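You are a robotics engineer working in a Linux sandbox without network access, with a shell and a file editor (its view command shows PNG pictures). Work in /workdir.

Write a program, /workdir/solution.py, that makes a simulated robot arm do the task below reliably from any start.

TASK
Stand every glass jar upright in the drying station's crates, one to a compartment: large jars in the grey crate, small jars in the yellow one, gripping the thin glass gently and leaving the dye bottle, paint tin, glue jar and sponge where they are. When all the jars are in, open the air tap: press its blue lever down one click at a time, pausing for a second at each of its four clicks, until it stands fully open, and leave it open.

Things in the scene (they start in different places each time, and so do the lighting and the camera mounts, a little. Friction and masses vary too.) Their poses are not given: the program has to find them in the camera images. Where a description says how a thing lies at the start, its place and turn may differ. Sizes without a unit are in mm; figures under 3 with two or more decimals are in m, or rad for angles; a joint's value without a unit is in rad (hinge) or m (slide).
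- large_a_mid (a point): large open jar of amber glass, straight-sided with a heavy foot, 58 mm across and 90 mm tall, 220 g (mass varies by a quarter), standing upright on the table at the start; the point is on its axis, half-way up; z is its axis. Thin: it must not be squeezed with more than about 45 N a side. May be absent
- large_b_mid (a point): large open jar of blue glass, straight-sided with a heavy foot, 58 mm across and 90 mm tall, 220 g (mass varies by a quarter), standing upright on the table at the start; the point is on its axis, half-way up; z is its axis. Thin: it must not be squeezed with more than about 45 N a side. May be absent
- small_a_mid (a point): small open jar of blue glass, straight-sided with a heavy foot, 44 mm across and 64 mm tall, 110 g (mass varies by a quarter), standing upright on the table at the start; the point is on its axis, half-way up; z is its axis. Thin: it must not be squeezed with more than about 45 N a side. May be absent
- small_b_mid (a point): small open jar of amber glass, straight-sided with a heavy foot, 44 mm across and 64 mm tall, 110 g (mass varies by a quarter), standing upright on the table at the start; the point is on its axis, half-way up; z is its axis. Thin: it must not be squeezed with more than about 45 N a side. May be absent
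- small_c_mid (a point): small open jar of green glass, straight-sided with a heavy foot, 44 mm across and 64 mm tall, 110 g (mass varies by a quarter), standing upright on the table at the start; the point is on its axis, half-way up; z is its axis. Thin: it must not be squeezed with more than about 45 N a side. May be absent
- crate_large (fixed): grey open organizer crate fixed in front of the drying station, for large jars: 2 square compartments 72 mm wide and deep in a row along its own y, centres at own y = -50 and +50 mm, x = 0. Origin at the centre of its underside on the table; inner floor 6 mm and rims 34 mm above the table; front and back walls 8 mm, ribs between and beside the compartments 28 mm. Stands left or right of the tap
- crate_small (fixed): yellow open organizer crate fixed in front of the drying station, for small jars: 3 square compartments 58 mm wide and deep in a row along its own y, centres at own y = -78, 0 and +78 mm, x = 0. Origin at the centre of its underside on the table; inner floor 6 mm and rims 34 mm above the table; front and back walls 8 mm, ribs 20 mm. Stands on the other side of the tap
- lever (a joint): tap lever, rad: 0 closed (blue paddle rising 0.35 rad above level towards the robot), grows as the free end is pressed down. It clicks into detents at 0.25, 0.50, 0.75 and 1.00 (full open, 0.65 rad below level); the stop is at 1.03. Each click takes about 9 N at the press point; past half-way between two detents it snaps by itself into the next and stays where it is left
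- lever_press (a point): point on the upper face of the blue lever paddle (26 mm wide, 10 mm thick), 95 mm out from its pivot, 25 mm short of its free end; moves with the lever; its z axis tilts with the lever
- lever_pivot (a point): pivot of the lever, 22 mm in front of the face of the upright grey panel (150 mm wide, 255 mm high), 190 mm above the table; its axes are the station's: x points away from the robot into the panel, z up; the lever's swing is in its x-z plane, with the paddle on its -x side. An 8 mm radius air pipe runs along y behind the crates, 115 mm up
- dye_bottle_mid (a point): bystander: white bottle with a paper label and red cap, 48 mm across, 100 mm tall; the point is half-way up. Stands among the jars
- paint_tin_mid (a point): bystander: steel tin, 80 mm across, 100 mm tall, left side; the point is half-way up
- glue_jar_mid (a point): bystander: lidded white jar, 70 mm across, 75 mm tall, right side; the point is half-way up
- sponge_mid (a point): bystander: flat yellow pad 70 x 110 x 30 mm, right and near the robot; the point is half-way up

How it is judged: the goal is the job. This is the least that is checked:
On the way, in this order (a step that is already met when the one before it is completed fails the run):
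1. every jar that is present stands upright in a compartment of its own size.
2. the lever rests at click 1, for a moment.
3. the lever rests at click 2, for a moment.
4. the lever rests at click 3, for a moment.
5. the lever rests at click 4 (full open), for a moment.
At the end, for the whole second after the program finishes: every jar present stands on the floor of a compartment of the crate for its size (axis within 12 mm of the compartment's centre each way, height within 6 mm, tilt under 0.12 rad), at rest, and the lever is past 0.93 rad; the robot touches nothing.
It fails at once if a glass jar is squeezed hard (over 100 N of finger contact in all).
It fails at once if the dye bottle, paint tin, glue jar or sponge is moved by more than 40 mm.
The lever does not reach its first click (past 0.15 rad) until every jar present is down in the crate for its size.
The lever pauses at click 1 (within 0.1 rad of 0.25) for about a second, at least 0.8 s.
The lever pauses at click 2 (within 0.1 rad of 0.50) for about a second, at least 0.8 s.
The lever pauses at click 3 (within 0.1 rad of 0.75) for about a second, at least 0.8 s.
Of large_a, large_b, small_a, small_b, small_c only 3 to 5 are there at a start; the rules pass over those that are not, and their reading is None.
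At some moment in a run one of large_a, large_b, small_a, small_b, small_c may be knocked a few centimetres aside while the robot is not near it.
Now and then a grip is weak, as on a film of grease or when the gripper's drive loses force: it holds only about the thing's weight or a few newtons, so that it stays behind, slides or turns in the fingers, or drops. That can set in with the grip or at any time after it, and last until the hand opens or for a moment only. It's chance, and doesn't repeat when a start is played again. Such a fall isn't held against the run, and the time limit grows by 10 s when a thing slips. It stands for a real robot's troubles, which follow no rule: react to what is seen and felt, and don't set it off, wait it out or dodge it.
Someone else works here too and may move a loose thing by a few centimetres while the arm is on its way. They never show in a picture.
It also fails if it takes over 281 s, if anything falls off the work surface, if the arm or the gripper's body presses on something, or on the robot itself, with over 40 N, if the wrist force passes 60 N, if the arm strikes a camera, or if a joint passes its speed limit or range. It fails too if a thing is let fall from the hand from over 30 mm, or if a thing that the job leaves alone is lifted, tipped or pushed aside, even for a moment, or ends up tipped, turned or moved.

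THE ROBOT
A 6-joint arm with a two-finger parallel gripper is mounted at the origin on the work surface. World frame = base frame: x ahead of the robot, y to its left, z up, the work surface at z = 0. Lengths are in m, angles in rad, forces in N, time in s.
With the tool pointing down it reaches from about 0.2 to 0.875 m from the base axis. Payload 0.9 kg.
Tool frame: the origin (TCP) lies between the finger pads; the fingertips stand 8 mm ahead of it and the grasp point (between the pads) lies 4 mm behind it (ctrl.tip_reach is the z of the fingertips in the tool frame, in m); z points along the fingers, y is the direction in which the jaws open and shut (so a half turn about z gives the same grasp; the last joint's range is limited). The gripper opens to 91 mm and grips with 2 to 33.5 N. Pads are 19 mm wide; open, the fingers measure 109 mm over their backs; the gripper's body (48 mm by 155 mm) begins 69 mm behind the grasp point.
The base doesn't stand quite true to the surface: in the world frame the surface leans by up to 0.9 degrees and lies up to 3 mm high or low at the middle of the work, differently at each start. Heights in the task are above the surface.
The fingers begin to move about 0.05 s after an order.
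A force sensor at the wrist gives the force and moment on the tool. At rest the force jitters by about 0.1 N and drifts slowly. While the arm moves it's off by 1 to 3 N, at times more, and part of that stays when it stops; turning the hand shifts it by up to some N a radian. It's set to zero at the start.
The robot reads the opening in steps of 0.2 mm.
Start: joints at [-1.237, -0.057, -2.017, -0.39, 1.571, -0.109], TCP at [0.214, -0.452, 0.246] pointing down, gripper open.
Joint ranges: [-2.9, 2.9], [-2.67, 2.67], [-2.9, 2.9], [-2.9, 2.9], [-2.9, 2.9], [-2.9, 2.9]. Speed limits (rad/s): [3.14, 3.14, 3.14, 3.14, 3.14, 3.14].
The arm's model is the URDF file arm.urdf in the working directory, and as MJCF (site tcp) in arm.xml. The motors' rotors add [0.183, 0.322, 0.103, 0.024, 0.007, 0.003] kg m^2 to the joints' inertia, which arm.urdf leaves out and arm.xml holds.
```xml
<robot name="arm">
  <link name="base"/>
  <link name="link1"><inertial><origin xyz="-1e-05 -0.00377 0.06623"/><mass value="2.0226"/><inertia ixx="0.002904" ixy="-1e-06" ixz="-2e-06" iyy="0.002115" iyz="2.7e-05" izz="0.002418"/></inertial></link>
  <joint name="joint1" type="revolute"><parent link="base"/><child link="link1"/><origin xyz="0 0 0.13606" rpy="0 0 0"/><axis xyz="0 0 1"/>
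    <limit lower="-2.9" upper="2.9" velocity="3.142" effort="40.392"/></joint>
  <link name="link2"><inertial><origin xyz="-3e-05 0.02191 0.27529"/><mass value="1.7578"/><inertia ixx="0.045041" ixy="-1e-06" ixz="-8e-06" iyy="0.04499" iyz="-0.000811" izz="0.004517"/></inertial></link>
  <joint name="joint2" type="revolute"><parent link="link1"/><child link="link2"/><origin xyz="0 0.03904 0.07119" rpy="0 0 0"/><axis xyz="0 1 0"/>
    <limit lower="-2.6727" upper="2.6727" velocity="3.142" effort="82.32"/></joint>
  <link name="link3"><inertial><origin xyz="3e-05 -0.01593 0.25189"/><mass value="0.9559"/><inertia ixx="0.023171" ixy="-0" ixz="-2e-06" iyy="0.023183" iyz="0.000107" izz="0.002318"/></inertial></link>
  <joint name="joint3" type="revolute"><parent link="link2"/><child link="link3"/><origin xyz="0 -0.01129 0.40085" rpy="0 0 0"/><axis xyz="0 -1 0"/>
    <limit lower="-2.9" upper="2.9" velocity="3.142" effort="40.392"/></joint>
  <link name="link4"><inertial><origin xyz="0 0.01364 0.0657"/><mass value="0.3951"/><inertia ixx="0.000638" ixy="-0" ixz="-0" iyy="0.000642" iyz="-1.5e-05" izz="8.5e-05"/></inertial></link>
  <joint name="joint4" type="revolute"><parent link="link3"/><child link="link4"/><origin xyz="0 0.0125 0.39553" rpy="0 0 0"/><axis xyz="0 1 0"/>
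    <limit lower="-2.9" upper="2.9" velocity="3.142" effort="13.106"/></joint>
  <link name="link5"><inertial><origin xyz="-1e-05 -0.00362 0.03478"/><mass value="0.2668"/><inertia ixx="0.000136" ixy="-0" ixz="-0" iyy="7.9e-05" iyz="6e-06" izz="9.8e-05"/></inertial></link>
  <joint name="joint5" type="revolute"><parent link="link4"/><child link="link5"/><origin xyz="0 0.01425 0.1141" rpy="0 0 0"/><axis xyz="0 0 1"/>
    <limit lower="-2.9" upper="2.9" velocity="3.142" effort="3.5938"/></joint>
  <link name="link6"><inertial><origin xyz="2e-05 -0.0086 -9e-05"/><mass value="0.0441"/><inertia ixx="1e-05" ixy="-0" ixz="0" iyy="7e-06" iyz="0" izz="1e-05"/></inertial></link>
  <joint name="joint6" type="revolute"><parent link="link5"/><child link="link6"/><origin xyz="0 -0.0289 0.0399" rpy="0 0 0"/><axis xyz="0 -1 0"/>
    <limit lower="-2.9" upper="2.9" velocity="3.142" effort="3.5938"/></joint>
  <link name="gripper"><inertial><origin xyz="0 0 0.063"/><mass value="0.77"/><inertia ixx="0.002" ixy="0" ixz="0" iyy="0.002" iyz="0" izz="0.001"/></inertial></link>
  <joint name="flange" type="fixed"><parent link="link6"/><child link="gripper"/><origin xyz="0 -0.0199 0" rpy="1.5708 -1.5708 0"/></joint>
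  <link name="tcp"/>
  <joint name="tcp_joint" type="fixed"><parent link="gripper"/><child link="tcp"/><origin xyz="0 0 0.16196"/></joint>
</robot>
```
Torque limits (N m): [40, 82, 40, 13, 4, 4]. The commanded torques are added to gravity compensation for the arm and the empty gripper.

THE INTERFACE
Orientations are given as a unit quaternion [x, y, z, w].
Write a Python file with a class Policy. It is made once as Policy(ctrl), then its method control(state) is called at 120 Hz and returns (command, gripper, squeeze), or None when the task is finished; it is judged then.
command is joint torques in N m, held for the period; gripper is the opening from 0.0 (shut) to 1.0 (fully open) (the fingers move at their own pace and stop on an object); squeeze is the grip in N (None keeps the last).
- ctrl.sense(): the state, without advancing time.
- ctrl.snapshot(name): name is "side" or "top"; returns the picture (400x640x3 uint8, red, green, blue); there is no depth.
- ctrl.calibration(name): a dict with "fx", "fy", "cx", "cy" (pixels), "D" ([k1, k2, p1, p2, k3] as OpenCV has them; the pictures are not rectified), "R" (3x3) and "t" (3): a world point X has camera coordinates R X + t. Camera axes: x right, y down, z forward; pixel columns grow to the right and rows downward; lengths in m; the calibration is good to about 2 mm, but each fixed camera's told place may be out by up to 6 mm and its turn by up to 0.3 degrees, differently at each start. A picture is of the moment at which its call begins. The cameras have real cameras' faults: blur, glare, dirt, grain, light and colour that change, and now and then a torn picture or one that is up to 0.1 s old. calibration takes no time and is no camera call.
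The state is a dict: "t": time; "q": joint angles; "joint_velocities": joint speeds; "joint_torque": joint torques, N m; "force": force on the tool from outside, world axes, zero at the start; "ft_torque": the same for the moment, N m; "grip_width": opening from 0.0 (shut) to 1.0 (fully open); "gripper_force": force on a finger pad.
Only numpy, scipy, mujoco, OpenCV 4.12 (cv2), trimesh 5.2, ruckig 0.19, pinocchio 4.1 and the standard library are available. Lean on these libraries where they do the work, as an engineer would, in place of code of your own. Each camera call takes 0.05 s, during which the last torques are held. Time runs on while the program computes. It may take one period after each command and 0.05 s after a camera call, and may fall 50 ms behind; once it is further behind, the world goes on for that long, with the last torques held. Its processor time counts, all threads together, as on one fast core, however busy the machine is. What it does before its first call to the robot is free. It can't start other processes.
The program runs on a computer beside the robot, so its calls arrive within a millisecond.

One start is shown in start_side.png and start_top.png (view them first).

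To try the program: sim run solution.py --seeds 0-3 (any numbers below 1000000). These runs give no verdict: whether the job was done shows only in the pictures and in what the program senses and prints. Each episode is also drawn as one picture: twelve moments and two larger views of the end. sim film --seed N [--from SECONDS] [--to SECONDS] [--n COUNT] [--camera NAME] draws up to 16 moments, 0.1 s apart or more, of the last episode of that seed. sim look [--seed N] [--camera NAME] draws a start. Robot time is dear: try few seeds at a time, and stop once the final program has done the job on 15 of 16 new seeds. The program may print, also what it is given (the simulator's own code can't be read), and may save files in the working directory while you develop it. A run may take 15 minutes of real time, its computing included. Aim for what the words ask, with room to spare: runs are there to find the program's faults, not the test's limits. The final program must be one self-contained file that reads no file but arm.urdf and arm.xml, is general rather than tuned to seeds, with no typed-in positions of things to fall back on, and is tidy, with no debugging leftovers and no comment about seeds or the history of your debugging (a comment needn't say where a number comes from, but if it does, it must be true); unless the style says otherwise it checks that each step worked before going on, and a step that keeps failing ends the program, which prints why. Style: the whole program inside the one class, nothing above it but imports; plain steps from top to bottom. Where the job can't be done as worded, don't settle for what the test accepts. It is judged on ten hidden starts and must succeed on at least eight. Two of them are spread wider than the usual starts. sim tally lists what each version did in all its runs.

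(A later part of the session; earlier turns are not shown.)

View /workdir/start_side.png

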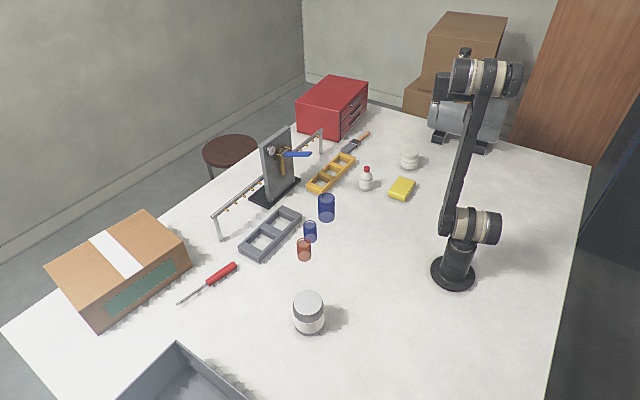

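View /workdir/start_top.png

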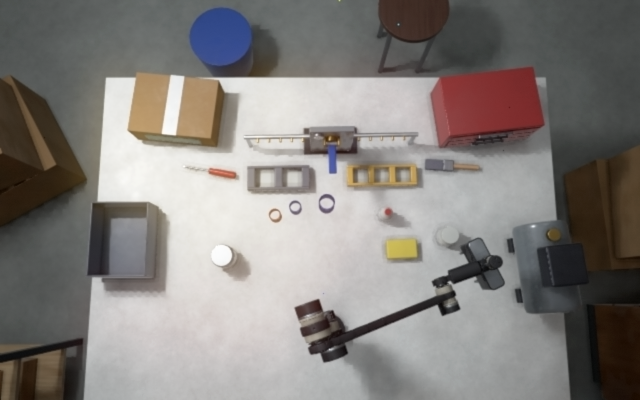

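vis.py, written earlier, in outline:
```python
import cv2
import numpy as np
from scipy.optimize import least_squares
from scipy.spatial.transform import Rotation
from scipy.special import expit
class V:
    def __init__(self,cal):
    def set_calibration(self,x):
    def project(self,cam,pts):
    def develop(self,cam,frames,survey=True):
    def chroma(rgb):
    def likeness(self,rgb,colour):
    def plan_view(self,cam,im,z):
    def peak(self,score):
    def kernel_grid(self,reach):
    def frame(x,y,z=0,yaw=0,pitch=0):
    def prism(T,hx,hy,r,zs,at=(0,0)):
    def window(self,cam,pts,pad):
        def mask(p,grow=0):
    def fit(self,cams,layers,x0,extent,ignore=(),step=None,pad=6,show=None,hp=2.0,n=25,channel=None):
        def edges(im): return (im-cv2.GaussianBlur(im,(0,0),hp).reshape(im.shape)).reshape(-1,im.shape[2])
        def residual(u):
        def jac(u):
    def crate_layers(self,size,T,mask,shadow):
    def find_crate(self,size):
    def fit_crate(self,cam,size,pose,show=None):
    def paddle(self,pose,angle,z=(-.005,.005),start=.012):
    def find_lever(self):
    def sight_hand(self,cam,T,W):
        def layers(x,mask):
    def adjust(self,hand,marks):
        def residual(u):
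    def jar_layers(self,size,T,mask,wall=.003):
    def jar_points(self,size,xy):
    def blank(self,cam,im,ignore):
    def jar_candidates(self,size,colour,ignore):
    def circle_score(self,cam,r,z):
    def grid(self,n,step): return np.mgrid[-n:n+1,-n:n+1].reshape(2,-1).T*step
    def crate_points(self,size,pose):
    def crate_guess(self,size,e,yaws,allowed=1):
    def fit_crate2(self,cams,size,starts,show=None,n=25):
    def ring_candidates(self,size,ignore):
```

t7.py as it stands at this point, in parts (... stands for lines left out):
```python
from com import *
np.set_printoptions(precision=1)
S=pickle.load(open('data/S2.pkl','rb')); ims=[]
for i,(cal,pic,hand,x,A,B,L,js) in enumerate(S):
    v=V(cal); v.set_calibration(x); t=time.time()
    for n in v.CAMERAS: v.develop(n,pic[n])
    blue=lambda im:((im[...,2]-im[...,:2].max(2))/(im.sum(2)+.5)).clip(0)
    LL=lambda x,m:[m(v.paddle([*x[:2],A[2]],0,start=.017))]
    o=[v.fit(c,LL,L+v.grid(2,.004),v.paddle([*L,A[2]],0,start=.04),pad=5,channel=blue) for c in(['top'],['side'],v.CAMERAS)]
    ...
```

```bash
cd /workdir; cat > solution.py <<'E'
from types import SimpleNamespace

import cv2
import mujoco
import numpy as np
import ruckig
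from scipy.interpolate import make_interp_spline
from scipy.ndimage import gaussian_filter1d
from scipy.optimize import least_squares
from scipy.sparse import coo_matrix
from scipy.sparse.csgraph import dijkstra
from scipy.special import expit


class Policy:
    """Stands the glass jars in their crates, then opens the air tap click by click.

    Each step is a generator of joint torques; job() lists the steps in order.
    Places are in the table's frame (z = 0 on the surface), in m and rad.
    A hand pose is [x, y, z, yaw, tilt] of the grasp point; tilt leans the wrist back.
    A solid is (frame, half size in x, half size in y, corner radius, lowest z, highest z).
    """

    # The things
    JARS = {"large": (0.029, 0.090, 2.2), "small": (0.022, 0.064, 1.1)}  # radius, height, weight
    CRATES = {"large": (0.036, 0.028, (-0.05, 0.05)),  # half compartment, rib, centres
              "small": (0.029, 0.020, (-0.078, 0.0, 0.078))}
    FLOOR, RIM = 0.006, 0.034
    PIVOT_HEIGHT, LEVER_RISE, PRESS_RADIUS = 0.19, 0.35, 0.095
    CLICKS = (0.25, 0.50, 0.75, 1.00)

    # The hand and how it works
    FULL_OPENING, TCP_LEAD, TIP_LEAD, HALF_PAD = 0.091, 0.004, 0.012, 0.0095
    SQUEEZE = 14.0
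    GRIP_HEIGHT = {"large": 0.066, "small": 0.049}  # fingertips stay above the crate's rim
    FINGER_GAP = 0.011
    CARRY_LOW, CARRY_HIGH = 0.052, 0.130  # of the jar's foot: over the rims, over everything loose
    TRAVEL_HEIGHT = 0.16
    PARK = (0.10, -0.45, 0.22, -1.35, 0.0)  # hides none of the work from the cameras
    SHOW_POSES = ((0.44, -0.25, 0.17, -0.3, 0), (0.33, -0.03, 0.16, 0.4, 0),
                  (0.27, 0.22, 0.16, 0.3, 0), (0.33, 0.42, 0.16, 0.7, 0),
                  (0.46, 0.26, 0.17, 0.3, 0))
    TRIES = 5

    # The arm
    DT = 1 / 120
    STIFFNESS, DAMPING = 625.0, 45.0
    DRY_FRICTION = np.array([0.6, 1.4, 0.67, 0.3, 0.06, 0.055])
    VISCOUS_FRICTION = np.array([1.0, 1.5, 1.6, 0.7, 0.26, 0.3])
    TORQUE_LIMITS = np.array([40.0, 82.0, 40.0, 13.0, 3.5, 3.5])

    # The cameras
    CAMERAS = ("top", "side")
    AREA, CELL = (0.15, -0.66, 0.84, 0.66), 0.003  # the part of the table that is searched

    def __init__(self, ctrl):
        cv2.setNumThreads(1)
        self.ctrl = ctrl
        self.model = mujoco.MjModel.from_xml_path("arm.xml")
        self.model.opt.gravity[:] = 0
        self.data = mujoco.MjData(self.model)
        self.cells = np.mgrid[self.AREA[0]:self.AREA[2]:self.CELL,
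                              self.AREA[1]:self.AREA[3]:self.CELL].transpose(1, 2, 0)

        self.told, self.lens, self.undistort = {}, {}, {}
        for camera in self.CAMERAS:
            told = self.told[camera] = ctrl.calibration(camera)
            lens = np.array([[told["fx"], 0, told["cx"]], [0, told["fy"], told["cy"]], [0, 0, 1]])
            self.lens[camera] = lens
            self.undistort[camera] = cv2.initUndistortRectifyMap(
                lens, np.asarray(told["D"]), None, lens, (640, 400), cv2.CV_32FC1)
        self.correct_cameras(np.zeros(15))
        self.image, self.white, self.backdrop = {}, {}, {}

        self.state = ctrl.sense()
        self.q_goal = self.q_start = np.array(self.state["q"])
        self.speed_goal, self.integral, self.force = np.zeros(6), np.zeros(6), np.zeros(3)
        tool = self.tool_frame(self.q_goal)
        self.pose = np.r_[tool[:3, 3], np.arctan2(tool[1, 0], tool[0, 0]), 0.0]
        self.opening, self.load = self.FULL_OPENING, 0.0
        self.steps = self.job()

    def control(self, state):
        self.state = state
        self.force += 0.2 * (state["force"] - self.force)
        try:
            torque = next(self.steps)
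        except StopIteration:
            return None
        except RuntimeError as reason:
            self.say(f"stopped: {reason}")
            return None
        return torque, self.opening / self.FULL_OPENING, self.SQUEEZE

    def say(self, text):
        print(f"{self.state['t']:6.1f} s  {text}")

    # ---------------------------------------------------------------- the job

    def job(self):
        yield from self.move([self.PARK], 0.4)
        yield from self.look(self.CAMERAS, frames=6, parked=True)
        hand_sightings = yield from self.show_hand_to_cameras()
        yield from self.learn_scene(hand_sightings)
        yield from self.stow_all_jars()
        yield from self.open_tap()
        self.say("done")

    def show_hand_to_cameras(self):
        """The hand's place is known from the joints, so pictures of it calibrate the cameras."""
        sightings = []
        for pose in self.SHOW_POSES:
            yield from self.move([pose], 0.45)
            yield from self.look(self.CAMERAS)
            sightings += [self.sight_hand(camera) for camera in self.CAMERAS]
        return sightings

    def learn_scene(self, hand_sightings):
        yield from self.move([self.SHOW_POSES[1]], 0.45)
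        yield from self.move([self.SHOW_POSES[0], self.PARK], 0.45)
        for _ in range(self.TRIES):
            yield from self.look(self.CAMERAS, frames=6, parked=True)
            self.adjust_cameras(hand_sightings, [])
            self.crates = {"small": self.find_yellow_crate()}
            self.station = self.find_lever(["top"])
            self.adjust_cameras(hand_sightings, self.table_marks())
            self.station = self.find_lever(self.CAMERAS)
            self.crates["small"], yellow_match = self.fit_crate(
                self.CAMERAS, "small", self.crates["small"])
            self.crates["large"], grey_match = self.find_grey_crate()
            self.jars = self.find_loose_jars()
            if min(yellow_match, grey_match) > 0.3 and self.jars:
                break
        else:
            raise RuntimeError("the crates and jars can't be made out")
        self.find_bystanders()
        self.slots = [SimpleNamespace(size=size, xy=(self.crate_frame(pose) @ [0, y, 0, 1])[:2],
                                      filled=False)
                      for size, pose in self.crates.items() for y in self.CRATES[size][2]]
        self.empty_crates = dict(self.backdrop)
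        self.first_jars = self.jars
        self.say("jars found: " + ", ".join(jar.size for jar in self.jars))

    def stow_all_jars(self):
        setbacks = 0
        while self.jars:
            plan = self.plan_next_jar()
            trouble = yield from self.stow(plan, check_first=setbacks % 2 == 0)
            yield from self.travel(self.PARK)
            yield from self.take_stock()
            self.say(f"{plan.jar.size} jar: {trouble or 'stowed'}")
            setbacks = setbacks + 1 if trouble else 0
            if setbacks >= self.TRIES:
                raise RuntimeError(f"a jar can't be stowed: {trouble}")

    def take_stock(self):
        yield from self.look(self.CAMERAS, frames=4, parked=True)
        self.jars = self.find_loose_jars()

    def stow(self, plan, check_first):
        """Takes one jar to its compartment. Returns what went wrong, if anything."""
        trouble = yield from self.pick_up(plan, check_first)
        if not trouble:
            trouble = yield from self.carry_and_insert(plan)
        self.load = 0.0
        yield from self.set_fingers(self.open_width(plan.jar.size))
        yield from self.move([self.backed_off(self.pose, self.TRAVEL_HEIGHT)], 0.2)
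        return trouble

    def pick_up(self, plan, check_first):
        size = plan.jar.size
        self.opening = self.open_width(size)
        yield from self.travel(self.backed_off(plan.grasp, self.TRAVEL_HEIGHT))
        hover = self.backed_off(plan.grasp, self.JARS[size][1] + 0.035)
        yield from self.move([hover], 0.15, limit=10)
        yield from self.look(["side"])
        if check_first and any(self.has_moved(jar) for jar in self.jars):
            return "something has been moved"
        if (yield from self.move([plan.grasp], 0.05, limit=5)):
            return "the fingers met something on the way down"
        yield from self.set_fingers(0.0)
        if not self.holds(size):
            return "the grip missed"
        self.load = self.JARS[size][2]
        yield from self.move([plan.route[0]], 0.08, holding=size)
        return None if self.holds(size) else "it slipped out while being lifted"

    def carry_and_insert(self, plan):
        size = plan.jar.size
        approach, entry = plan.route[:plan.check_at + 1], plan.route[plan.check_at:]
        stopped = yield from self.move(approach, 0.2, limit=12, holding=size)
        if not self.holds(size):
            return "it slipped out on the way"
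        yield from self.look(["side"])
        if stopped or self.has_slid(size):
            yield from self.lower(size, 0.0)
            return "it was put down for a new grip"

        stopped = yield from self.move(entry, 0.1, limit=6, holding=size)
        above = plan.route[-1]
        for shift in ((0, 0), (0.006, 0), (-0.006, 0), (0, 0.006), (0, -0.006)):
            if stopped or not self.holds(size):
                break
            yield from self.move([above + np.r_[shift, 0, 0, 0]], 0.05, holding=size)
            foot = yield from self.lower(size, self.FLOOR)
            if foot < self.RIM - 0.008:
                plan.slot.filled = True
                return None
            yield from self.move([np.r_[self.pose[:2], above[2:]]], 0.06, holding=size)
        if not self.holds(size):
            return "it slipped out over the crate"
        passed = np.linalg.norm(entry[:, :2] - self.pose[:2], axis=1).argmin()
        yield from self.move(entry[passed::-1], 0.1, holding=size)
        yield from self.lower(size, 0.0)
        return "it didn't go in and was put down again"

    def lower(self, size, level):
        """Lowers the held jar until it is felt to stand. Returns the height of its foot."""
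        grip = self.GRIP_HEIGHT[size]
        for height, speed in ((self.CARRY_LOW, 0.08), (level - 0.008, 0.03)):
            goal = np.r_[self.pose[:2], min(height + grip, self.pose[2]), self.pose[3:]]
            yield from self.wait(0.15)
            if (yield from self.move([goal], speed, limit=self.load + 3, holding=size)):
                break
        return self.pose[2] - grip

    def open_tap(self):
        self.opening = 0.0
        yield from self.travel(self.press_pose(0.0) + [-0.10, 0, -0.06, 0, 0])
        yield from self.move([self.pose + [0, 0, 0.09, 0, 0]], 0.15, limit=15)
        yield from self.move([self.press_pose(-0.15)], 0.12, limit=10)
        bias = yield from self.feel_lever(-0.15, 0.12)
        if bias is None:
            raise RuntimeError("the lever isn't where it was seen")

        for number, click in enumerate(self.CLICKS, 1):
            for attempt in range(3):
                # The lever snaps ahead by itself from half-way, so the push ends short of the click.
                end = click + bias - 0.07 + 0.025 * attempt
                yield from self.move(self.lever_arc(self.lever_reading(), end), 0.025, limit=30)
                yield from self.move([self.press_pose(click + bias - 0.10)], 0.03)
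                yield from self.wait(0.6)
                felt = yield from self.feel_lever(click + bias - 0.10, click + bias + 0.07)
                if felt is not None and abs(felt - bias - click) < 0.06:
                    break
                if felt is None:
                    raise RuntimeError(f"the lever can't be felt at click {number}")
                yield from self.move([self.press_pose(click + bias - 0.35)], 0.03)
                yield from self.feel_lever(click + bias - 0.35, click + bias - 0.20)
            else:
                raise RuntimeError(f"the lever doesn't stay at click {number}")
            self.say(f"lever at click {number} ({felt - bias:.2f} rad)")
        yield from self.move([self.pose + [-0.04, 0, 0.05, 0, 0]], 0.1)
        yield from self.wait(0.5)

    def feel_lever(self, start, end):
        """Touches the paddle lightly. Returns its angle, or None if it isn't met."""
        yield from self.wait(0.2)
        touched = yield from self.move(self.lever_arc(start, end), 0.015, limit=1.8)
        return self.lever_reading() if touched else None

    def lever_reading(self):
        """The lever angle at which the paddle would touch the fingertips where they are now."""
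        angles = np.linspace(-0.4, 1.2, 17)
        return np.interp(-self.pose[2], [-self.press_pose(a)[2] for a in angles], angles)

    def lever_arc(self, start, end):
        return [self.press_pose(angle) for angle in np.linspace(start, end, 6)[1:]]

    def press_pose(self, angle):
        point = self.paddle(self.station, angle)[0] @ [-self.PRESS_RADIUS, 0, 0.005, 1]
        edge = self.HALF_PAD * np.hypot(np.tan(self.LEVER_RISE - angle), 0.05)
        return np.r_[point[:2], point[2] + self.TIP_LEAD + edge, self.station[2], 0]

    # ---------------------------------------------------------------- planning

    def plan_next_jar(self):
        """The jar, grasp, route and compartment that leave the most room."""
        plans = []
        for jar in self.jars:
            others = [other for other in self.jars if other is not jar]
            tall = self.tall_things(others)
            solids = tall + self.low_things() + self.station_parts()
            free = [slot for slot in self.slots if slot.size == jar.size and not slot.filled]
            if not free:
                raise RuntimeError(f"no compartment is left for a {jar.size} jar")
            room, grasp = max((self.roomiest_pose(jar.size, jar.xy, 0.0, tilt, solids)
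                               for tilt in (0.0, 0.3, 0.45, 0.6)), key=lambda found: found[0])
            plans.append(SimpleNamespace(jar=jar, grasp=grasp, room=room, tall=tall,
                                         solids=solids, free=free))
        plans.sort(key=lambda plan: -plan.room)
        if plans[0].room < -0.015:
            raise RuntimeError("there is no room for the fingers around the jars that are left")
        for height in (self.CARRY_LOW, self.CARRY_HIGH):
            for plan in plans:
                if plan.room > min(0.012, plans[0].room - 0.002) and self.plan_route(plan, height):
                    return plan
        raise RuntimeError("there is no way from the jars to their crates")

    def roomiest_pose(self, size, xy, level, tilt, solids):
        """Chooses the hand's yaw at a jar that stands at xy. Returns its merit and the pose."""
        bearing = np.arctan2(xy[1], xy[0])
        options = []
        for turn in sorted(np.linspace(-0.75, 0.75, 7) if tilt else np.linspace(-1.5, 1.5, 13),
                           key=abs):
            pose = np.r_[xy, level + self.GRIP_HEIGHT[size], bearing + turn, tilt]
            q = self.solve(pose, np.r_[bearing, self.q_start[1:]], 25)
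            if np.abs(q).max() > 2.6:
                continue
            points, radii = self.robot_balls(q, self.open_width(size))
            back = self.backed_off(pose, pose[2] + 1)[:3] - pose[:3]
            room = min(self.room(points + rise * back, radii, solids)
                       for rise in (0.0, 0.035, 0.07, 0.11))
            options.append((min(room, 0.025) - 0.003 * abs(turn) - 0.02 * tilt, pose))
            if room > 0.025:
                break
        return max(options, key=lambda option: option[0], default=(-1.0, None))

    def plan_route(self, plan, height):
        """Adds a compartment and a level route to the plan, if there is one at this height."""
        size, tilt = plan.jar.size, plan.grasp[4]
        radius, z = self.JARS[size][0], height + self.GRIP_HEIGHT[size]
        options = [(*self.roomiest_pose(size, slot.xy, self.FLOOR, tilt, plan.solids), slot)
                   for slot in plan.free]
        _, place, plan.slot = max(options, key=lambda option: min(option[0], 0.012) + 0.001
                                  * np.linalg.norm(option[2].xy - self.station[:2]))
        if place is None:
            return False
        blocking = plan.tall if height == self.CARRY_LOW else []
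        plan.route = self.route(self.backed_off(plan.grasp, z), np.r_[place[:2], z, place[3:]],
                                blocking, self.low_things() + plan.tall, radius + 0.008)
        clear = self.gap(plan.route[:, :2], self.low_things() + plan.tall) > radius + 0.015
        plan.check_at = np.flatnonzero(clear).max(initial=0)
        return self.gap(plan.route[:, :2], blocking).min() > radius + 0.014

    def route(self, start, end, blocking=(), shunned=(), radius=0.0):
        """Poses from start to end that keep away from the tap and from the blocking solids,
        and pass over the shunned ones as little as they can."""
        grid = self.cells[::3, ::3]
        index = np.arange(grid.size // 2).reshape(grid.shape[:2])
        xy = grid.reshape(-1, 2)
        tap = self.station_parts()[:2]
        room = np.minimum.reduce([self.gap(xy, blocking) - radius, self.gap(xy, tap) - 0.07,
                                  np.linalg.norm(xy, axis=1) - 0.24])
        cost = (1 + (np.maximum(0.055 - room, 0) / 0.012) ** 2 + 2e4 * np.maximum(0.012 - room, 0)
                + 8 * (self.gap(xy, shunned) < radius + 0.01))
        pairs = [(index[1:], index[:-1]), (index[:, 1:], index[:, :-1]),
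                 (index[1:, 1:], index[:-1, :-1]), (index[1:, :-1], index[:-1, 1:])]
        a, b = (np.concatenate([pair[side].ravel() for pair in pairs]) for side in (0, 1))
        weights = np.linalg.norm(xy[a] - xy[b], axis=1) * (cost[a] + cost[b])
        first, last = (np.linalg.norm(xy - pose[:2], axis=1).argmin() for pose in (start, end))
        _, towards = dijkstra(coo_matrix((weights, (a, b)), shape=(len(xy),) * 2),
                              directed=False, indices=last, return_predecessors=True)
        nodes = [first]
        while nodes[-1] != last:
            nodes.append(towards[nodes[-1]])

        path = np.vstack([start[:2], xy[nodes[1:-1]], end[:2]])
        padded = np.pad(path, ((10, 10), (0, 0)), mode="reflect", reflect_type="odd")
        path = gaussian_filter1d(padded, 2.0, axis=0)[10:-10]
        # The hand turns where it has room to, away from the tap.
        turning = np.cumsum(gaussian_filter1d((self.gap(path, tap) > 0.11) + 0.02, 2.0))
        share = (turning - turning[0]) / (turning[-1] - turning[0])
        return np.c_[path, start[2:] + share[:, None] * (np.asarray(end[2:]) - start[2:])]

    @staticmethod
    def backed_off(pose, z):
        """The pose drawn back along the fingers to height z."""
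        run = (z - pose[2]) * np.tan(pose[4])
        return np.r_[pose[0] - run * np.cos(pose[3]), pose[1] - run * np.sin(pose[3]), z, pose[3:]]

    def open_width(self, size):
        return 2 * (self.JARS[size][0] + self.FINGER_GAP)

    def robot_balls(self, q, opening):
        """Centres and radii of balls that cover the hand and the wrist."""
        tool = self.tool_frame(q)
        body = np.mgrid[-0.018:0.018:3j, -0.0715:0.0715:11j, -0.075:-0.152:6j].reshape(3, -1).T
        fingers = np.mgrid[-0.005:0.005:2j, -1:1:2j, 0.007:-0.06:6j].reshape(3, -1).T
        hand = np.r_[body, fingers * [1, opening / 2 + 0.004, 1]] @ tool[:3, :3].T + tool[:3, 3]
        joint4 = np.linalg.solve(self.table, np.r_[self.data.xpos[3], 1])[:3]
        axis4 = self.data.xmat[3].reshape(3, 3)[:, 1]
        wrist = np.r_[np.linspace(tool[:3, 3] - 0.18 * tool[:3, 2],
                                  tool[:3, 3] - 0.22 * tool[:3, 2], 3),
                      np.linspace(tool[:3, 3] - 0.207 * tool[:3, 2], joint4, 7)]
        motor = np.linspace(joint4, joint4 - 0.07 * axis4, 4)
        parts = (body, fingers, wrist, motor)
        return np.r_[hand, wrist, motor], np.repeat([0.008, 0.006, 0.025, 0.035],
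                                                    [len(part) for part in parts])

    # ---------------------------------------------------------------- shapes

    @staticmethod
    def frame(x, y, z=0.0, yaw=0.0, pitch=0.0):
        c, s, cp, sp = np.cos(yaw), np.sin(yaw), np.cos(pitch), np.sin(pitch)
        return np.array([[c * cp, -s, c * sp, x], [s * cp, c, s * sp, y],
                         [-sp, 0, cp, z], [0, 0, 0, 1]])

    @staticmethod
    def cylinder(frame, radius, low, high):
        return frame, radius, radius, radius, low, high

    def jar_solid(self, size, xy, foot=0.0):
        return self.cylinder(self.frame(*xy, foot), self.JARS[size][0], 0.0, self.JARS[size][1])

    def crate_frame(self, pose):
        return self.frame(pose[0], pose[1], 0.0, pose[2])

    def crate_solid(self, size, pose):
        half, rib, centres = self.CRATES[size]
        return self.crate_frame(pose), half + 0.008, centres[-1] + half + rib, 0, 0.0, self.RIM

    def paddle(self, station, angle):
        """Its frame is at the pivot; see paddle_solid() for its shape."""
        return (self.frame(*station[:2], self.PIVOT_HEIGHT, station[2], self.LEVER_RISE - angle),)

    def paddle_solid(self, station, inner=0.017):
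        middle = self.paddle(station, 0.0)[0] @ self.frame(-(0.12 + inner) / 2, 0)
        return middle, (0.12 - inner) / 2, 0.013, 0, -0.005, 0.005

    def station_parts(self):
        """The lever, the panel with its fittings, and the pipe."""
        base = self.crate_frame(self.station)
        return [self.paddle_solid(self.station),
                (base @ self.frame(0.015, 0), 0.033, 0.075, 0, 0.0, 0.255),
                (base @ self.frame(0.03, 0), 0.025, 0.32, 0, 0.0, 0.125)]

    def low_things(self):
        return [self.crate_solid(*crate) for crate in self.crates.items()] + [self.sponge]

    def tall_things(self, jars):
        return (self.bystanders + [self.jar_solid(jar.size, jar.xy) for jar in jars]
                + [self.jar_solid(slot.size, slot.xy, self.FLOOR)
                   for slot in self.slots if slot.filled])

    @staticmethod
    def corners(solid):
        frame, hx, hy, radius, low, high = solid
        count = 20 if radius else 4
        angles = (np.arange(count) + 0.5) * 2 * np.pi / count
        ring = np.c_[np.cos(angles), np.sin(angles)]
        ring = np.sign(ring) * [hx - radius, hy - radius] + radius * ring
        heights = sorted({low, high})
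        points = np.c_[np.tile(ring, (len(heights), 1)), np.repeat(heights, count)]
        return points @ frame[:3, :3].T + frame[:3, 3]

    @staticmethod
    def room(points, radii, solids):
        """The least distance between the balls and the solids or the table."""
        least = points[:, 2]
        for frame, hx, hy, radius, low, high in solids:
            local = (points - frame[:3, 3]) @ frame[:3, :3]
            out = np.abs(local[:, :2]) - [hx - radius, hy - radius]
            across = np.hypot(*np.maximum(out, 0).T) + np.minimum(out.max(1), 0) - radius
            along = np.maximum(low - local[:, 2], local[:, 2] - high)
            least = np.minimum(least, np.hypot(np.maximum(across, 0), np.maximum(along, 0))
                               + np.minimum(np.maximum(across, along), 0))
        return (least - radii).min()

    @staticmethod
    def gap(xy, solids):
        """The distance from each place to the nearest solid, as seen from above."""
        least = np.ones(xy.shape[:-1])
        for frame, hx, hy, radius, _, _ in solids:
            out = np.abs((xy - frame[:2, 3]) @ frame[:2, :2]) - [hx - radius, hy - radius]
            least = np.minimum(least, np.linalg.norm(np.maximum(out, 0), axis=-1)
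                               + np.minimum(out.max(-1), 0) - radius)
        return least

    # ---------------------------------------------------------------- finding things

    def find_yellow_crate(self):
        guess = self.guess_crate("small", self.tint("top", 76, 16), np.arange(-0.42, 0.43, 0.06))
        starts = [np.r_[guess, shadow] for shadow in self.lattice(2, 2, 0.012)]
        return self.fit_crate(["top"], "small", starts)[0]

    def find_grey_crate(self):
        """It stands across the tap from the yellow one, and can be as dark as its own shadow."""
        yellow = self.crates["small"]
        axes = self.crate_frame(yellow)[:2, :2]
        local = (self.cells - yellow[:2]) @ axes
        across = 2 * (self.station[:2] - yellow[:2]) @ axes[:, 1]
        guess = self.guess_crate("large", (1 - self.image["top"].max(2)).clip(-0.1, 0.6),
                                 yellow[2:3], (np.abs(local - [0, across]) < 0.07).all(2))
        return max((self.fit_crate(self.CAMERAS, "large",
                                   [np.r_[guess[:2] + step + [0, strip], yellow[2:]]
                                    for step in self.lattice(7, 1, 0.004)])
                    for strip in np.arange(-3, 4) * 0.012), key=lambda found: found[1])

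    def guess_crate(self, size, evidence, yaws, allowed=True):
        half, _, centres = self.CRATES[size]
        _, hx, hy, *_ = self.crate_solid(size, (0, 0, 0))
        plan = self.sharpen(self.plan_view("top", evidence, self.RIM), 5)
        energy = np.sqrt(cv2.boxFilter(plan ** 2, -1, (100, 40), normalize=False) + 1)
        scores = []
        for yaw in yaws:
            x, y = self.stencil(0.16, yaw)
            holes = (abs(x) < half) & (abs(y[..., None] - centres).min(2) < half)
            kernel = self.sharpen((abs(x) < hx) & (abs(y) < hy) & ~holes, 5)
            scores.append(cv2.filter2D(plan, -1, kernel) / energy * allowed)
        best = np.argmax([score.max() for score in scores])
        return np.r_[self.peak(scores[best]), yaws[best]]

    def fit_crate(self, cameras, size, starts):
        """Fits [x, y, yaw, shadow's shift in x and y]. Returns them and the match."""
        half, _, centres = self.CRATES[size]

        def layers(pose, mask):
            foot, top = np.split(self.corners(self.crate_solid(size, pose)), 2)
            cast = np.r_[pose[3:], -self.RIM]
            whole, holes, floors, lit = mask(np.r_[foot, top]), 0, 0, 0
            for y in centres:
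                hole = self.corners((self.crate_frame(pose) @ self.frame(0, y),
                                     half, half, 0, self.RIM, self.RIM))
                seen = mask(hole)
                floor = np.minimum(seen, mask(hole - [0, 0, self.RIM]))
                holes, floors = holes + seen, floors + floor
                lit = lit + np.minimum(floor, mask(hole + cast))
            rim, shadow = mask(top), np.maximum(mask(np.r_[foot, top + cast]) - whole, 0)
            return [rim - holes, whole - rim, holes - floors, floors - lit, lit, shadow]

        extent = self.crate_solid(size, np.atleast_2d(starts).mean(0))
        return self.fit(cameras, layers, starts, extent, pad=7,
                        steps=[0.003, 0.003, 0.02, 0.008, 0.008])

    def find_lever(self, cameras):
        """Returns [x, y, yaw] of the pivot. The station is lined up with its crates."""
        crate = self.crates["small"]
        axes = self.crate_frame(crate)[:2, :2]
        blue = {camera: ((image[..., 2] - image[..., :2].max(2)) / (image.sum(2) + 0.5)).clip(0)
                for camera, image in self.image.items()}
        x, y = self.stencil(0.07, crate[2])
        score = cv2.filter2D(self.plan_view("top", blue["top"], 0.215), -1,
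                             self.sharpen((abs(x) < 0.05) & (abs(y) < 0.013), 5))
        beside = (np.abs((self.cells - crate[:2]) @ axes) < [0.12, 0.3]).all(2)
        guess = self.peak(score * beside) + axes @ [0.063, 0]
        xy, _ = self.fit(
            cameras, lambda xy, mask: [mask(self.corners(self.paddle_solid([*xy, crate[2]])))],
            guess + self.lattice(4, 2, 0.004), self.paddle_solid([*guess, crate[2]], 0.04),
            images={camera: image[..., None] for camera, image in blue.items()})
        return np.r_[xy, crate[2]]

    def find_loose_jars(self):
        """From above a jar is a thin dark ring; the side view must agree."""
        hidden = [self.crate_solid(*crate) for crate in self.crates.items()]
        hidden.append(self.paddle_solid(self.station))
        thin = cv2.morphologyEx(self.image["top"].mean(2), cv2.MORPH_BLACKHAT, np.ones((9, 9)))
        for solid in hidden:
            outline = cv2.convexHull(self.project("top", self.corners(solid)).round().astype(np.int32))
            cv2.fillConvexPoly(thin, outline, 0)
            cv2.polylines(thin, [outline], True, 0, 2)

        found = []
        for size, (radius, height, _) in self.JARS.items():
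            plan = self.plan_view("top", thin, height / 2)
            distance = np.hypot(*self.stencil(radius + 0.02))
            disc = distance < radius + 0.015
            ring = np.exp(-((distance - radius + 0.002) / 0.005) ** 2)
            ring = (ring - ring[disc].mean()) * disc
            mean, square = (cv2.filter2D(plan ** n, -1, disc / disc.sum()) for n in (1, 2))
            score = cv2.filter2D(plan, -1, ring) / np.sqrt(
                (square - mean ** 2 + 0.02 ** 2) * disc.sum() * (ring ** 2).sum())
            for _ in range(8):
                if score.max() < 0.35:
                    break
                guess = self.peak(score)
                score[np.linalg.norm(self.cells - guess, axis=2) < 0.027] = 0
                xy, match = self.fit_jar(["top"], size, guess, hidden)
                side_xy, side_match = self.fit_jar(["side"], size, xy + self.lattice(3, 3, 0.005))
                if match > 0.6 and match + side_match > 0.85:
                    found.append(SimpleNamespace(size=size, xy=xy, match=match,
                                                 side_xy=side_xy, side_match=side_match))
        jars = []
        for jar in sorted(found, key=lambda jar: -jar.match - jar.side_match):
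            if all(np.linalg.norm(jar.xy - other.xy) > 0.04 for other in jars):
                jars.append(jar)
        return jars

    def jar_layers(self, size, frame, mask):
        """A jar shows as tinted walls around a clear mouth and foot."""
        radius, height, _ = self.JARS[size]
        whole = mask(self.corners(self.cylinder(frame, radius, 0, height)))
        mouth, foot = (mask(self.corners(self.cylinder(frame, radius - 0.003, z, z)))
                       for z in (height, 0))
        clear = np.minimum(mouth, foot)
        return [whole - clear, mouth - clear, foot - clear]

    def fit_jar(self, cameras, size, starts, hidden=(), foot=0.0, images=None):
        extent = self.jar_solid(size, np.atleast_2d(starts).mean(0), foot)
        return self.fit(cameras, lambda xy, mask: self.jar_layers(size, self.frame(*xy, foot), mask),
                        starts, extent, hidden, images=images)

    def has_moved(self, jar):
        """Whether the side camera shows that the jar has left its place since the last stock-take."""
        hand = self.hand_solids()
        _, mask = self.window("side", self.jar_solid(jar.size, jar.xy), 2)
        outline = mask(self.corners(self.jar_solid(jar.size, jar.xy)))
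        covered = np.max([mask(self.corners(solid), 1.5) for solid in hand], axis=0)
        if (outline * covered).sum() > 0.7 * outline.sum():
            return False
        before, match_before = self.fit_jar(["side"], jar.size, jar.xy, hand, images=self.backdrop)
        now, match_now = self.fit_jar(["side"], jar.size, jar.xy, hand)
        return match_before > 0.3 and (np.linalg.norm(now - before) > 0.004
                                       or match_now < 0.5 * match_before)

    def has_slid(self, size):
        """Whether the side camera shows the held jar lower in the fingers, or turned in them."""
        grip = self.GRIP_HEIGHT[size]
        hand = self.frame(*self.tool_frame(self.state["q"])[:3, 3], self.pose[3])

        def layers(slip, mask):
            return self.jar_layers(size, hand @ self.frame(0, 0, pitch=slip[1])
                                   @ self.frame(0, 0, -grip - slip[0]), mask)

        extent = self.cylinder(hand, self.JARS[size][0], -grip - 0.03, self.JARS[size][1] - grip)
        starts = [(drop, 0.0) for drop in np.arange(-0.004, 0.03, 0.004)]
        (drop, turn), match = self.fit(["side"], layers, starts, extent, self.hand_solids(),
                                       steps=[0.003, 0.05])
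        self.note = (drop, turn, match)
        return match > 0.4 and (drop > 0.008 or abs(turn) > 0.15)

    def hand_solids(self):
        """The gripper's body, its fingers, the wrist and the link behind it, as they stand now."""
        tool = self.tool_frame(self.state["q"])
        half = self.state["grip_width"] * self.FULL_OPENING / 2 + 0.004
        link = np.eye(4)
        link[:3, :3], link[:3, 3] = self.data.xmat[3].reshape(3, 3), self.data.xpos[4]
        return [(tool, 0.024, 0.0775, 0, -0.158, -0.06),
                *[(tool @ self.frame(0, y), 0.0095, 0.004, 0, -0.06, 0.012) for y in (-half, half)],
                self.cylinder(tool, 0.022, -0.236, -0.158),
                self.cylinder(np.linalg.solve(self.table, link), 0.024, -0.12, 0.04)]

    def find_bystanders(self):
        taken = ([self.crate_solid(*crate) for crate in self.crates.items()]
                 + [self.jar_solid(jar.size, jar.xy) for jar in self.jars])
        in_front = self.cells[..., 0] < self.station[0] - 0.03

        yellow = cv2.GaussianBlur(self.plan_view("top", self.tint("top", 76, 20), 0.03), (0, 0), 1)
        yellow *= in_front & (self.gap(self.cells, taken) > 0.008)
        middle = self.peak(cv2.blur(yellow, (19, 19)))
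        near = np.linalg.norm(self.cells - middle, axis=2) < 0.085
        pad = self.cells[near & (yellow > 0.5 * np.percentile(yellow[near], 90))]
        centre, sides, turn = cv2.minAreaRect(pad.astype(np.float32))
        self.sponge = (self.frame(*centre, 0, np.radians(turn) + np.pi / 2 * (sides[0] > sides[1])),
                       0.035, 0.055, 0, 0.0, 0.03)
        taken.append(self.sponge)

        caps = [cv2.GaussianBlur(self.plan_view(camera, self.tint(camera, 28, 12), 0.094), (0, 0), 2)
                for camera in self.CAMERAS]
        bottle = self.sharpen(caps[0], 6).clip(0) * self.sharpen(caps[1], 6).clip(0)
        tin = self.can_score(0.039, 0.040, 0.100) * (self.cells[..., 1] > 0)
        glue = self.can_score(0.032, 0.035, 0.075) * (self.cells[..., 1] < 0)
        self.bystanders = []
        for score, radius, height in ((bottle, 0.024, 0.1), (tin, 0.04, 0.1), (glue, 0.035, 0.075)):
            free = in_front & (self.gap(self.cells, taken + self.bystanders) > radius - 0.008)
            self.bystanders.append(
                self.cylinder(self.frame(*self.peak(score * free)), radius, 0.0, height))

    def can_score(self, lid, foot, height):
        """How well the edges in both pictures follow the lid and foot of a can at each place."""
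        score = 0
        for camera, radius, z in (("top", lid, height), ("side", lid, height), ("side", foot, 0)):
            plan = self.plan_view(camera, self.image[camera].mean(2), z)
            slope = cv2.Sobel(plan, -1, 0, 1) + 1j * cv2.Sobel(plan, -1, 1, 0)
            edges = slope ** 2 / (abs(slope) ** 2 + (3 * np.median(abs(slope)) + 0.02) ** 2)
            x, y = self.stencil(radius + 0.01)
            ring = np.exp(-((np.hypot(x, y) - radius) / 0.003) ** 2)
            ring = ring / ring.sum() * np.exp(2j * np.arctan2(y, x))
            score = score + sum(cv2.filter2D(part(edges).astype(np.float32), -1, part(ring))
                                for part in (np.real, np.imag))
        return score

    # ---------------------------------------------------------------- calibration

    def sight_hand(self, camera):
        """Returns the camera, the middle of the gripper's body and the pixel it is seen at."""
        tool, across = self.tool_frame(self.state["q"]), self.told[camera]["R"][:2]
        body, _, _, *wrist = self.hand_solids()

        def layers(shift, mask):
            shifted = self.frame(*shift @ across) @ tool
            front, back, cover = (self.corners((shifted, hx, hy, radius, z, z))
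                                  for hx, hy, radius, z in ((0.0213, 0.0746, 0.0135, -0.0705),
                                                            (0.0237, 0.0770, 0.0135, -0.157),
                                                            (0.0206, 0.0740, 0.0105, -0.157)))
            whole = mask(np.r_[front, back])
            return [whole, mask(cover), backdrop * (1 - whole[..., None])]

        backdrop = self.backdrop[camera][self.window(camera, body, 9)[0]]
        shift, _ = self.fit([camera], layers, self.lattice(4, 4, 0.004), body, wrist, pad=9)
        middle = tool[:3, 3] - 0.125 * tool[:3, 2]
        return camera, middle, self.project(camera, middle + shift @ across)

    def table_marks(self):
        """Points on the table's things, each with the pixels at which the two cameras see it."""
        crate = self.crates["small"]
        starts = [crate + np.r_[step, 0, 0, 0] for step in self.lattice(3, 3, 0.005)]
        places = [(0.02, crate[:2], self.fit_crate(["side"], "small", starts)[0][:2])]
        places += [(0.035, jar.xy, jar.side_xy) for jar in self.find_loose_jars()
                   if jar.side_match > 0.6]
        return [(np.r_[top, z], {"top": self.project("top", np.r_[top, z]),
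                                 "side": self.project("side", np.r_[side, z])})
                for z, top, side in places]

    def adjust_cameras(self, hand_sightings, marks):
        """Bundle adjustment of both cameras and the table's lean and height."""
        spread = np.r_[np.tile(np.repeat([0.0035, 0.0025], 3), 2), 0.008, 0.008, 0.002]

        def residuals(unknowns):
            self.correct_cameras(unknowns[:15] * spread)
            misses = [self.project(camera, np.linalg.solve(self.table, np.r_[point, 1])[:3]) - pixel
                      for camera, point, pixel in hand_sightings]
            for (point, pixels), shift in zip(marks, unknowns[15:].reshape(-1, 2)):
                misses += [self.project(camera, point + np.r_[0.003 * shift, 0]) - pixel
                           for camera, pixel in pixels.items()]
            misses = np.concatenate(misses) / 0.25
            return np.r_[misses * (1 + misses ** 2 / 4) ** -0.375, unknowns[:15]]

        residuals(least_squares(residuals, np.zeros(15 + 2 * len(marks)), max_nfev=30).x)

    def correct_cameras(self, errors):
        """errors: each camera's shift and turn, the table's lean (2) and its height mid-work."""
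        self.table = self.frame(0, 0, errors[14] + 0.45 * errors[13])
        self.table[:3, :3] = cv2.Rodrigues(np.r_[errors[12:14], 0])[0]
        self.projection = {}
        for camera, error in zip(self.CAMERAS, errors[:12].reshape(2, 6)):
            told = self.told[camera]
            self.projection[camera] = (self.lens[camera] @ cv2.Rodrigues(error[3:])[0]
                                       @ np.c_[told["R"], told["t"] + error[:3]] @ self.table)

    # ---------------------------------------------------------------- pictures

    def look(self, cameras, frames=3, parked=False):
        """Takes pictures at rest and scales them so that the bare table is white (1, 1, 1)."""
        yield from self.wait(0.3)
        yield self.load_torque()
        shots = [[self.ctrl.snapshot(camera) for camera in cameras] for _ in range(frames)]
        self.state = self.ctrl.sense()
        for camera, stack in zip(cameras, zip(*shots)):
            # Each pixel's lowest and highest value are left out, and with them a torn picture.
            stack = np.array(stack)
            image = (stack.sum(0, dtype=np.float32) - stack.min(0) - stack.max(0)) / (frames - 2)
            image = cv2.remap(image, *self.undistort[camera], cv2.INTER_LINEAR,
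                              borderMode=cv2.BORDER_REPLICATE)
            if camera == "side":
                image = cv2.GaussianBlur(image, (0, 0), 0.7)
            if parked:
                small = cv2.resize(image, (160, 100), interpolation=cv2.INTER_AREA)
                small = cv2.medianBlur(small.round().astype(np.uint8), 19).astype(np.float32)
                self.white[camera] = cv2.resize(cv2.blur(small, (5, 5)), (640, 400)) + 2
                self.backdrop[camera] = image / self.white[camera]
            self.image[camera] = image / self.white[camera]

    def tint(self, camera, hue, spread):
        """How strongly each pixel is coloured in the hue (degrees; red 30, yellow 90)."""
        red, green, blue = self.image[camera].transpose(2, 0, 1)
        colour = 0.707 * (red - green) + 0.408j * (red + green - 2 * blue)
        off = (np.angle(colour, deg=True) - hue) / spread
        return (np.abs(colour) * np.exp(-off ** 2)).astype(np.float32)

    def project(self, camera, points):
        pixels = points @ self.projection[camera][:, :3].T + self.projection[camera][:, 3]
        return pixels[..., :2] / pixels[..., 2:]

    def plan_view(self, camera, image, z):
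        """The picture resampled at self.cells, as if all it shows were at height z."""
        plane = [[0, self.CELL, self.AREA[0]], [self.CELL, 0, self.AREA[1]], [0, 0, z], [0, 0, 1]]
        return cv2.warpPerspective(image, self.projection[camera] @ plane, self.cells.shape[1::-1],
                                   flags=cv2.INTER_LINEAR | cv2.WARP_INVERSE_MAP,
                                   borderMode=cv2.BORDER_REPLICATE)

    def peak(self, score):
        return self.cells.reshape(-1, 2)[score.argmax()]

    def stencil(self, reach, yaw=0.0):
        """The x and y of a filter kernel's cells, in axes turned by yaw."""
        count = int(reach / self.CELL)
        x, y = np.mgrid[-count:count + 1, -count:count + 1] * self.CELL
        return x * np.cos(yaw) + y * np.sin(yaw), y * np.cos(yaw) - x * np.sin(yaw)

    @staticmethod
    def lattice(nx, ny, step):
        return np.mgrid[-nx:nx + 1, -ny:ny + 1].reshape(2, -1).T * step

    @staticmethod
    def sharpen(image, sigma):
        """What is left of the image without its blurred self."""
        image = image.astype(np.float32)
        return image - cv2.GaussianBlur(image, (0, 0), sigma).reshape(image.shape)

    def window(self, camera, solid, pad):
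        """The pixels around a solid, and a function that draws soft silhouettes on them."""
        pixels = self.project(camera, self.corners(solid))
        low = np.clip(pixels.min(0) - pad, 0, [630, 390]).astype(int)
        high = np.clip(pixels.max(0) + pad + 1, low + 8, [640, 400]).astype(int)
        rows, columns = np.mgrid[low[1]:high[1], low[0]:high[0]]
        grid = np.array([columns.ravel(), rows.ravel(), np.ones(rows.size)], np.float32)

        def mask(points, grow=0.0):
            hull = cv2.convexHull(self.project(camera, points).astype(np.float32))[:, 0]
            sides = np.roll(hull, -1, axis=0) - hull
            normals = sides[:, ::-1] * np.float32([1, -1]) / (np.hypot(*sides.T)[:, None] + 1e-9)
            outside = (np.c_[normals, -(normals * hull).sum(1)] @ grid).max(0)
            return expit((grow - outside) / 0.48).reshape(rows.shape)

        return (rows, columns), mask

    def fit(self, cameras, layers, starts, extent, hidden=(), pad=5, steps=0.003, images=None):
        """Fits a drawn model to the pictures' edges, from the best of the starts.

        layers(parameters, mask) draws the model's regions, each of which may take any colour.
        Pixels that the hidden solids cover are left out.
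        Returns the parameters and the match: the share of the edges' energy that is explained.
        """
        starts = np.atleast_2d(starts)
        origin, steps = starts.mean(0), np.asarray(steps)
        views = []
        for camera in cameras:
            pixels, mask = self.window(camera, extent, pad)
            weight = mask(self.corners(extent), pad - 1)
            for solid in hidden:
                weight = weight * (1 - mask(self.corners(solid), 1.5))
            weight = weight.reshape(-1, 1)
            seen = self.sharpen((images or self.image)[camera][pixels], 2)
            seen = seen.reshape(len(weight), -1) * weight
            views.append((mask, weight, seen / (np.sqrt(np.mean(seen ** 2)) + 1e-6)))

        def misfits(offset):
            result = []
            for mask, weight, seen in views:
                drawn = self.sharpen(np.dstack(layers(origin + offset * steps, mask)), 2)
                drawn = drawn.reshape(len(weight), -1).astype(float) * weight
                colours = np.linalg.solve(drawn.T @ drawn + 1e-3 * np.eye(drawn.shape[1]),
                                          drawn.T @ seen)
                result.append((seen - drawn @ colours).ravel())
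            return result

        def residuals(offset):
            return np.concatenate(misfits(offset) + [0.3 * offset])

        # Gauss-Newton with Cauchy weights, in steps of about a pixel at most.
        offset = min((starts - origin) / steps, key=lambda u: np.log1p(residuals(u) ** 2).sum())
        for _ in range(20):
            now = residuals(offset)
            slopes = np.array([residuals(offset + 0.02 * d) - now for d in np.eye(len(offset))]) / 0.02
            weighted = slopes / (1 + now ** 2)
            step = -1.3 * np.linalg.solve(weighted @ slopes.T, weighted @ now)
            offset = offset + step / max(1, np.abs(step).max())
            if np.abs(step).max() < 0.02:
                break
        match = np.mean([1 - np.mean(misfit ** 2) for misfit in misfits(offset)])
        return origin + offset * steps, match

    # ---------------------------------------------------------------- motion

    def travel(self, pose):
        """Moves the empty hand at travel height, around the tap."""
        yield self.load_torque()
        yield from self.move(self.route(self.pose, np.asarray(pose)), 0.45, limit=25)

    def move(self, poses, speed, limit=np.inf, holding=None):
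        """Moves through the poses. Stops early, and returns True, if the wrist force changes by
        more than the limit or the jar it is holding leaves the fingers."""
        self.state = self.ctrl.sense()
        knots, lengths = [self.pose], [0.0]
        for pose in np.asarray(poses, float):
            length = np.linalg.norm((pose - knots[-1]) * [1, 1, 1, 0.25, 0.25])
            if length > 2e-4:
                knots.append(pose)
                lengths.append(lengths[-1] + length)
        if len(knots) < 2:
            return False
        path = make_interp_spline(lengths, knots, k=min(3, len(knots) - 1))

        goal, profile = ruckig.InputParameter(1), ruckig.Trajectory(1)
        goal.current_position, goal.target_position = [0.0], [lengths[-1]]
        push = max(0.25, 2.5 * speed)
        goal.max_velocity, goal.max_acceleration, goal.max_jerk = [speed], [push], [8 * push]
        ruckig.Ruckig(1).calculate(goal, profile)

        q = self.solve(self.pose, self.q_goal, 5)
        mismatch, force_before = self.q_goal - q, self.force.copy()
        for time in np.arange(self.DT, profile.duration + self.DT, self.DT):
            done = profile.at_time(min(time, profile.duration))[0][0]
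            self.pose = path(done)
            q = self.solve(self.pose, q, 2)
            yield self.servo(q + mismatch * (1 - done / lengths[-1]))
            if np.linalg.norm(self.force - force_before) > limit or (
                    holding and not self.holds(holding)):
                self.q_goal, self.speed_goal = np.array(self.state["q"]), np.zeros(6)
                self.pose = np.r_[self.tool_frame(self.q_goal)[:3, 3], self.pose[3:]]
                return True
        return False

    def wait(self, seconds):
        for _ in range(round(seconds / self.DT)):
            yield self.servo(self.q_goal)

    def set_fingers(self, opening):
        """Moves the fingers and waits until they stop."""
        self.opening = opening
        for _ in range(12):
            before = self.state["grip_width"]
            yield from self.wait(0.2)
            if abs(self.state["grip_width"] - before) < 0.005:
                break

    def holds(self, size):
        return abs(self.state["grip_width"] * self.FULL_OPENING - 2 * self.JARS[size][0]) < 0.006

    def servo(self, q_goal):
        """One period of computed-torque control, with friction fed forward and an integral term."""
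        speed = (q_goal - self.q_goal) / self.DT
        acceleration = np.clip((speed - self.speed_goal) / self.DT, -10, 10)
        error = self.q_goal - self.state["q"]
        self.q_goal, self.speed_goal = q_goal, speed

        load = self.load_torque()
        self.data.qvel[:] = speed
        mujoco.mj_forward(self.model, self.data)
        inertia = np.zeros((6, 6))
        mujoco.mj_fullM(self.model, self.data, inertia)
        spring = self.STIFFNESS * inertia @ error + 25 * self.VISCOUS_FRICTION * error
        self.integral += 5 * self.DT * spring * (np.abs(error) > 2e-4)
        self.integral = np.clip(self.integral, -0.2 * self.TORQUE_LIMITS, 0.2 * self.TORQUE_LIMITS)
        friction = self.VISCOUS_FRICTION * speed + self.DRY_FRICTION * np.tanh(speed / 0.01)
        torque = (inertia @ (acceleration + self.DAMPING * (speed - self.state["joint_velocities"]))
                  + spring + self.integral + 0.8 * friction + self.data.qfrc_bias + load)
        return np.clip(torque, -self.TORQUE_LIMITS, self.TORQUE_LIMITS)

    def load_torque(self):
        """Bears the held jar. Alone it leaves the arm resting on its friction, safe to hold."""
        self.tool_frame(self.state["q"])
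        return self.load * self.jacobian()[2]

    def tool_frame(self, q):
        """The frame at the grasp point, in the table's frame."""
        self.data.qpos[:] = q
        mujoco.mj_kinematics(self.model, self.data)
        tool = np.eye(4)
        tool[:3, :3] = self.data.site_xmat[0].reshape(3, 3)
        tool[:3, 3] = self.data.site_xpos[0] - self.TCP_LEAD * tool[:3, 2]
        return np.linalg.solve(self.table, tool)

    def jacobian(self):
        mujoco.mj_comPos(self.model, self.data)
        jacobian = np.zeros((6, 6))
        mujoco.mj_jacSite(self.model, self.data, jacobian[:3], jacobian[3:], 0)
        return jacobian

    def solve(self, pose, q, rounds):
        """The joint angles for a hand pose, by Newton's method from q."""
        goal = self.frame(*pose[:4], -pose[4]) * [1, -1, -1, 1]
        for _ in range(rounds):
            tool = self.tool_frame(q)
            turn = goal[:3, :3] @ tool[:3, :3].T
            sine = (turn - turn.T)[[2, 0, 1], [1, 2, 0]] / 2
            size = np.linalg.norm(sine) + 1e-12
            error = np.r_[goal[:3, 3] - tool[:3, 3],
                          sine / size * np.arctan2(size, (turn.trace() - 1) / 2)]
            jacobian = self.jacobian()
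            step = np.linalg.solve(jacobian.T @ jacobian + 1e-6 * np.eye(6), jacobian.T @ error)
            q = q + step / max(1, np.abs(step).max() / 0.4)
            if np.abs(step).max() < 1e-6:
                break
        return q
E
cat > devtail.py <<'E'

import pickle, time
Base=Policy
class Policy(Base):
    def __init__(s,c):
        s.log=[]; s.looks=[]; s.events=[]; super().__init__(c)
    def look(s,cameras,frames=3,parked=False):
        yield from super().look(cameras,frames,parked)
        s.looks.append(dict(t=s.state['t'],state=s.state,pose=s.pose.copy(),parked=parked,im={c:s.image[c].astype(np.float16) for c in cameras},load=s.load))
    def has_slid(s,size):
        r=super().has_slid(size); s.say('   held: %s'%np.round(s.note,4)); return r
    def lower(s,size,level):
        r=yield from super().lower(size,level); s.say('   foot %.1f F %s'%(r*1000,s.force.round(1))); return r
    def plan_next_jar(s):
        p=super().plan_next_jar(); s.say('   plan %s room %.3f grasp %s place %s n %d/%d'%(p.jar.size,p.room,p.grasp.round(3),p.route[-1].round(3),p.check_at,len(p.route))); return p
    def control(s,st):
        try: r=super().control(st)
        except Exception:
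            import traceback; traceback.print_exc(); r=None
        s.log.append(np.r_[st['t'],s.pose,s.q_goal-st['q'],s.force,st['grip_width'],st['gripper_force'],st['q']])
        if r is None:
            d={k:v for k,v in s.__dict__.items() if k not in('ctrl','model','data','steps','cells','undistort','image','backdrop')}
            d['log']=np.array(s.log); fn='data/r_%d.pkl'%(time.time_ns()//1000000%10**9); print(fn)
            pickle.dump(d,open(fn,'wb'))
        return r
E
cat > off.py <<'E'
import pickle,glob,time,numpy as np,cv2
from solution import Policy
from vis import sheet
np.set_printoptions(precision=3,suppress=True,linewidth=200)
class C:
    def __init__(s,cal): s.cal=cal; s.st=dict(t=0,q=np.array([-1.237,-0.057,-2.017,-0.39,1.571,-0.109]),joint_velocities=np.zeros(6),force=np.zeros(3),grip_width=1.); s.k=0
    def calibration(s,n): return s.cal[n]
    def sense(s): return s.st
    def snapshot(s,n): s.k+=1; f=s.pic[n]; return f[(s.k-1)//2%len(f)]
def run(g):
    try:
        while True: next(g)
    except StopIteration as e: return e.value
def load(fn):
    d=pickle.load(open(fn,'rb')); p=Policy(C(d['told'])); p.__dict__.update(d); return p
def setlook(p,k):
    L=p.looks[k]; p.state=L['state']; p.pose=L['pose']
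    for c,im in L['im'].items():
        p.image[c]=im.astype(np.float32)
        if L['parked']: p.backdrop[c]=p.image[c]
    return L
E
cat > t8.py <<'E'
from off import *
S=pickle.load(open('data/S2.pkl','rb')); ims=[]
for i,(cal,pic,hand,x,A,B,L,js) in enumerate(S):
    c=C(cal); c.pic=pic; p=Policy(c); p.move=lambda *a,**k:iter(())
    if hand is None: p.adjust_cameras=lambda *a:p.correct_cameras(x)
    t=time.time(); p.say=lambda s:None
    run(p.learn_scene([h[:3] for h in hand or []])); t1=time.time()
    o=[]
    while p.jars:
        pl=p.plan_next_jar(); pl.slot.filled=True; p.jars=[j for j in p.jars if j is not pl.jar]
        o.append('%s %.0f t%.1f%s %.0f'%(pl.jar.size[0],pl.room*1000,pl.grasp[4],' HIGH' if pl.route[0,2]>.15 else '',1000*(p.gap(pl.route[:,:2],pl.tall).min()-p.JARS[pl.jar.size][0]))); pl.jar.route=pl.route
    print(i,len(js),(p.crates['large']-B)[:2]*1000,'%.1f %.1f'%(t1-t,time.time()-t1),o)
    im=cv2.resize((p.image['top']*170).clip(0,255).astype(np.uint8),None,fx=2,fy=2,interpolation=cv2.INTER_CUBIC)
    px=lambda P:(p.project('top',P)*2+.5).round().astype(np.int32)
    for s in p.bystanders+p.low_things()+p.station_parts(): cv2.polylines(im,[cv2.convexHull(px(p.corners(s)))],True,(0,255,0))
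    for j in p.first_jars: cv2.polylines(im,[px(j.route[:,:3]*[1,1,0])],False,(255,0,255))
    ims.append(im[200:570,330:980])
sheet(ims[:20],'z.png',4,1);sheet(ims[20:],'z2.png',4,1)
E
export OMP_NUM_THREADS=1 OPENBLAS_NUM_THREADS=1; python t8.py
```

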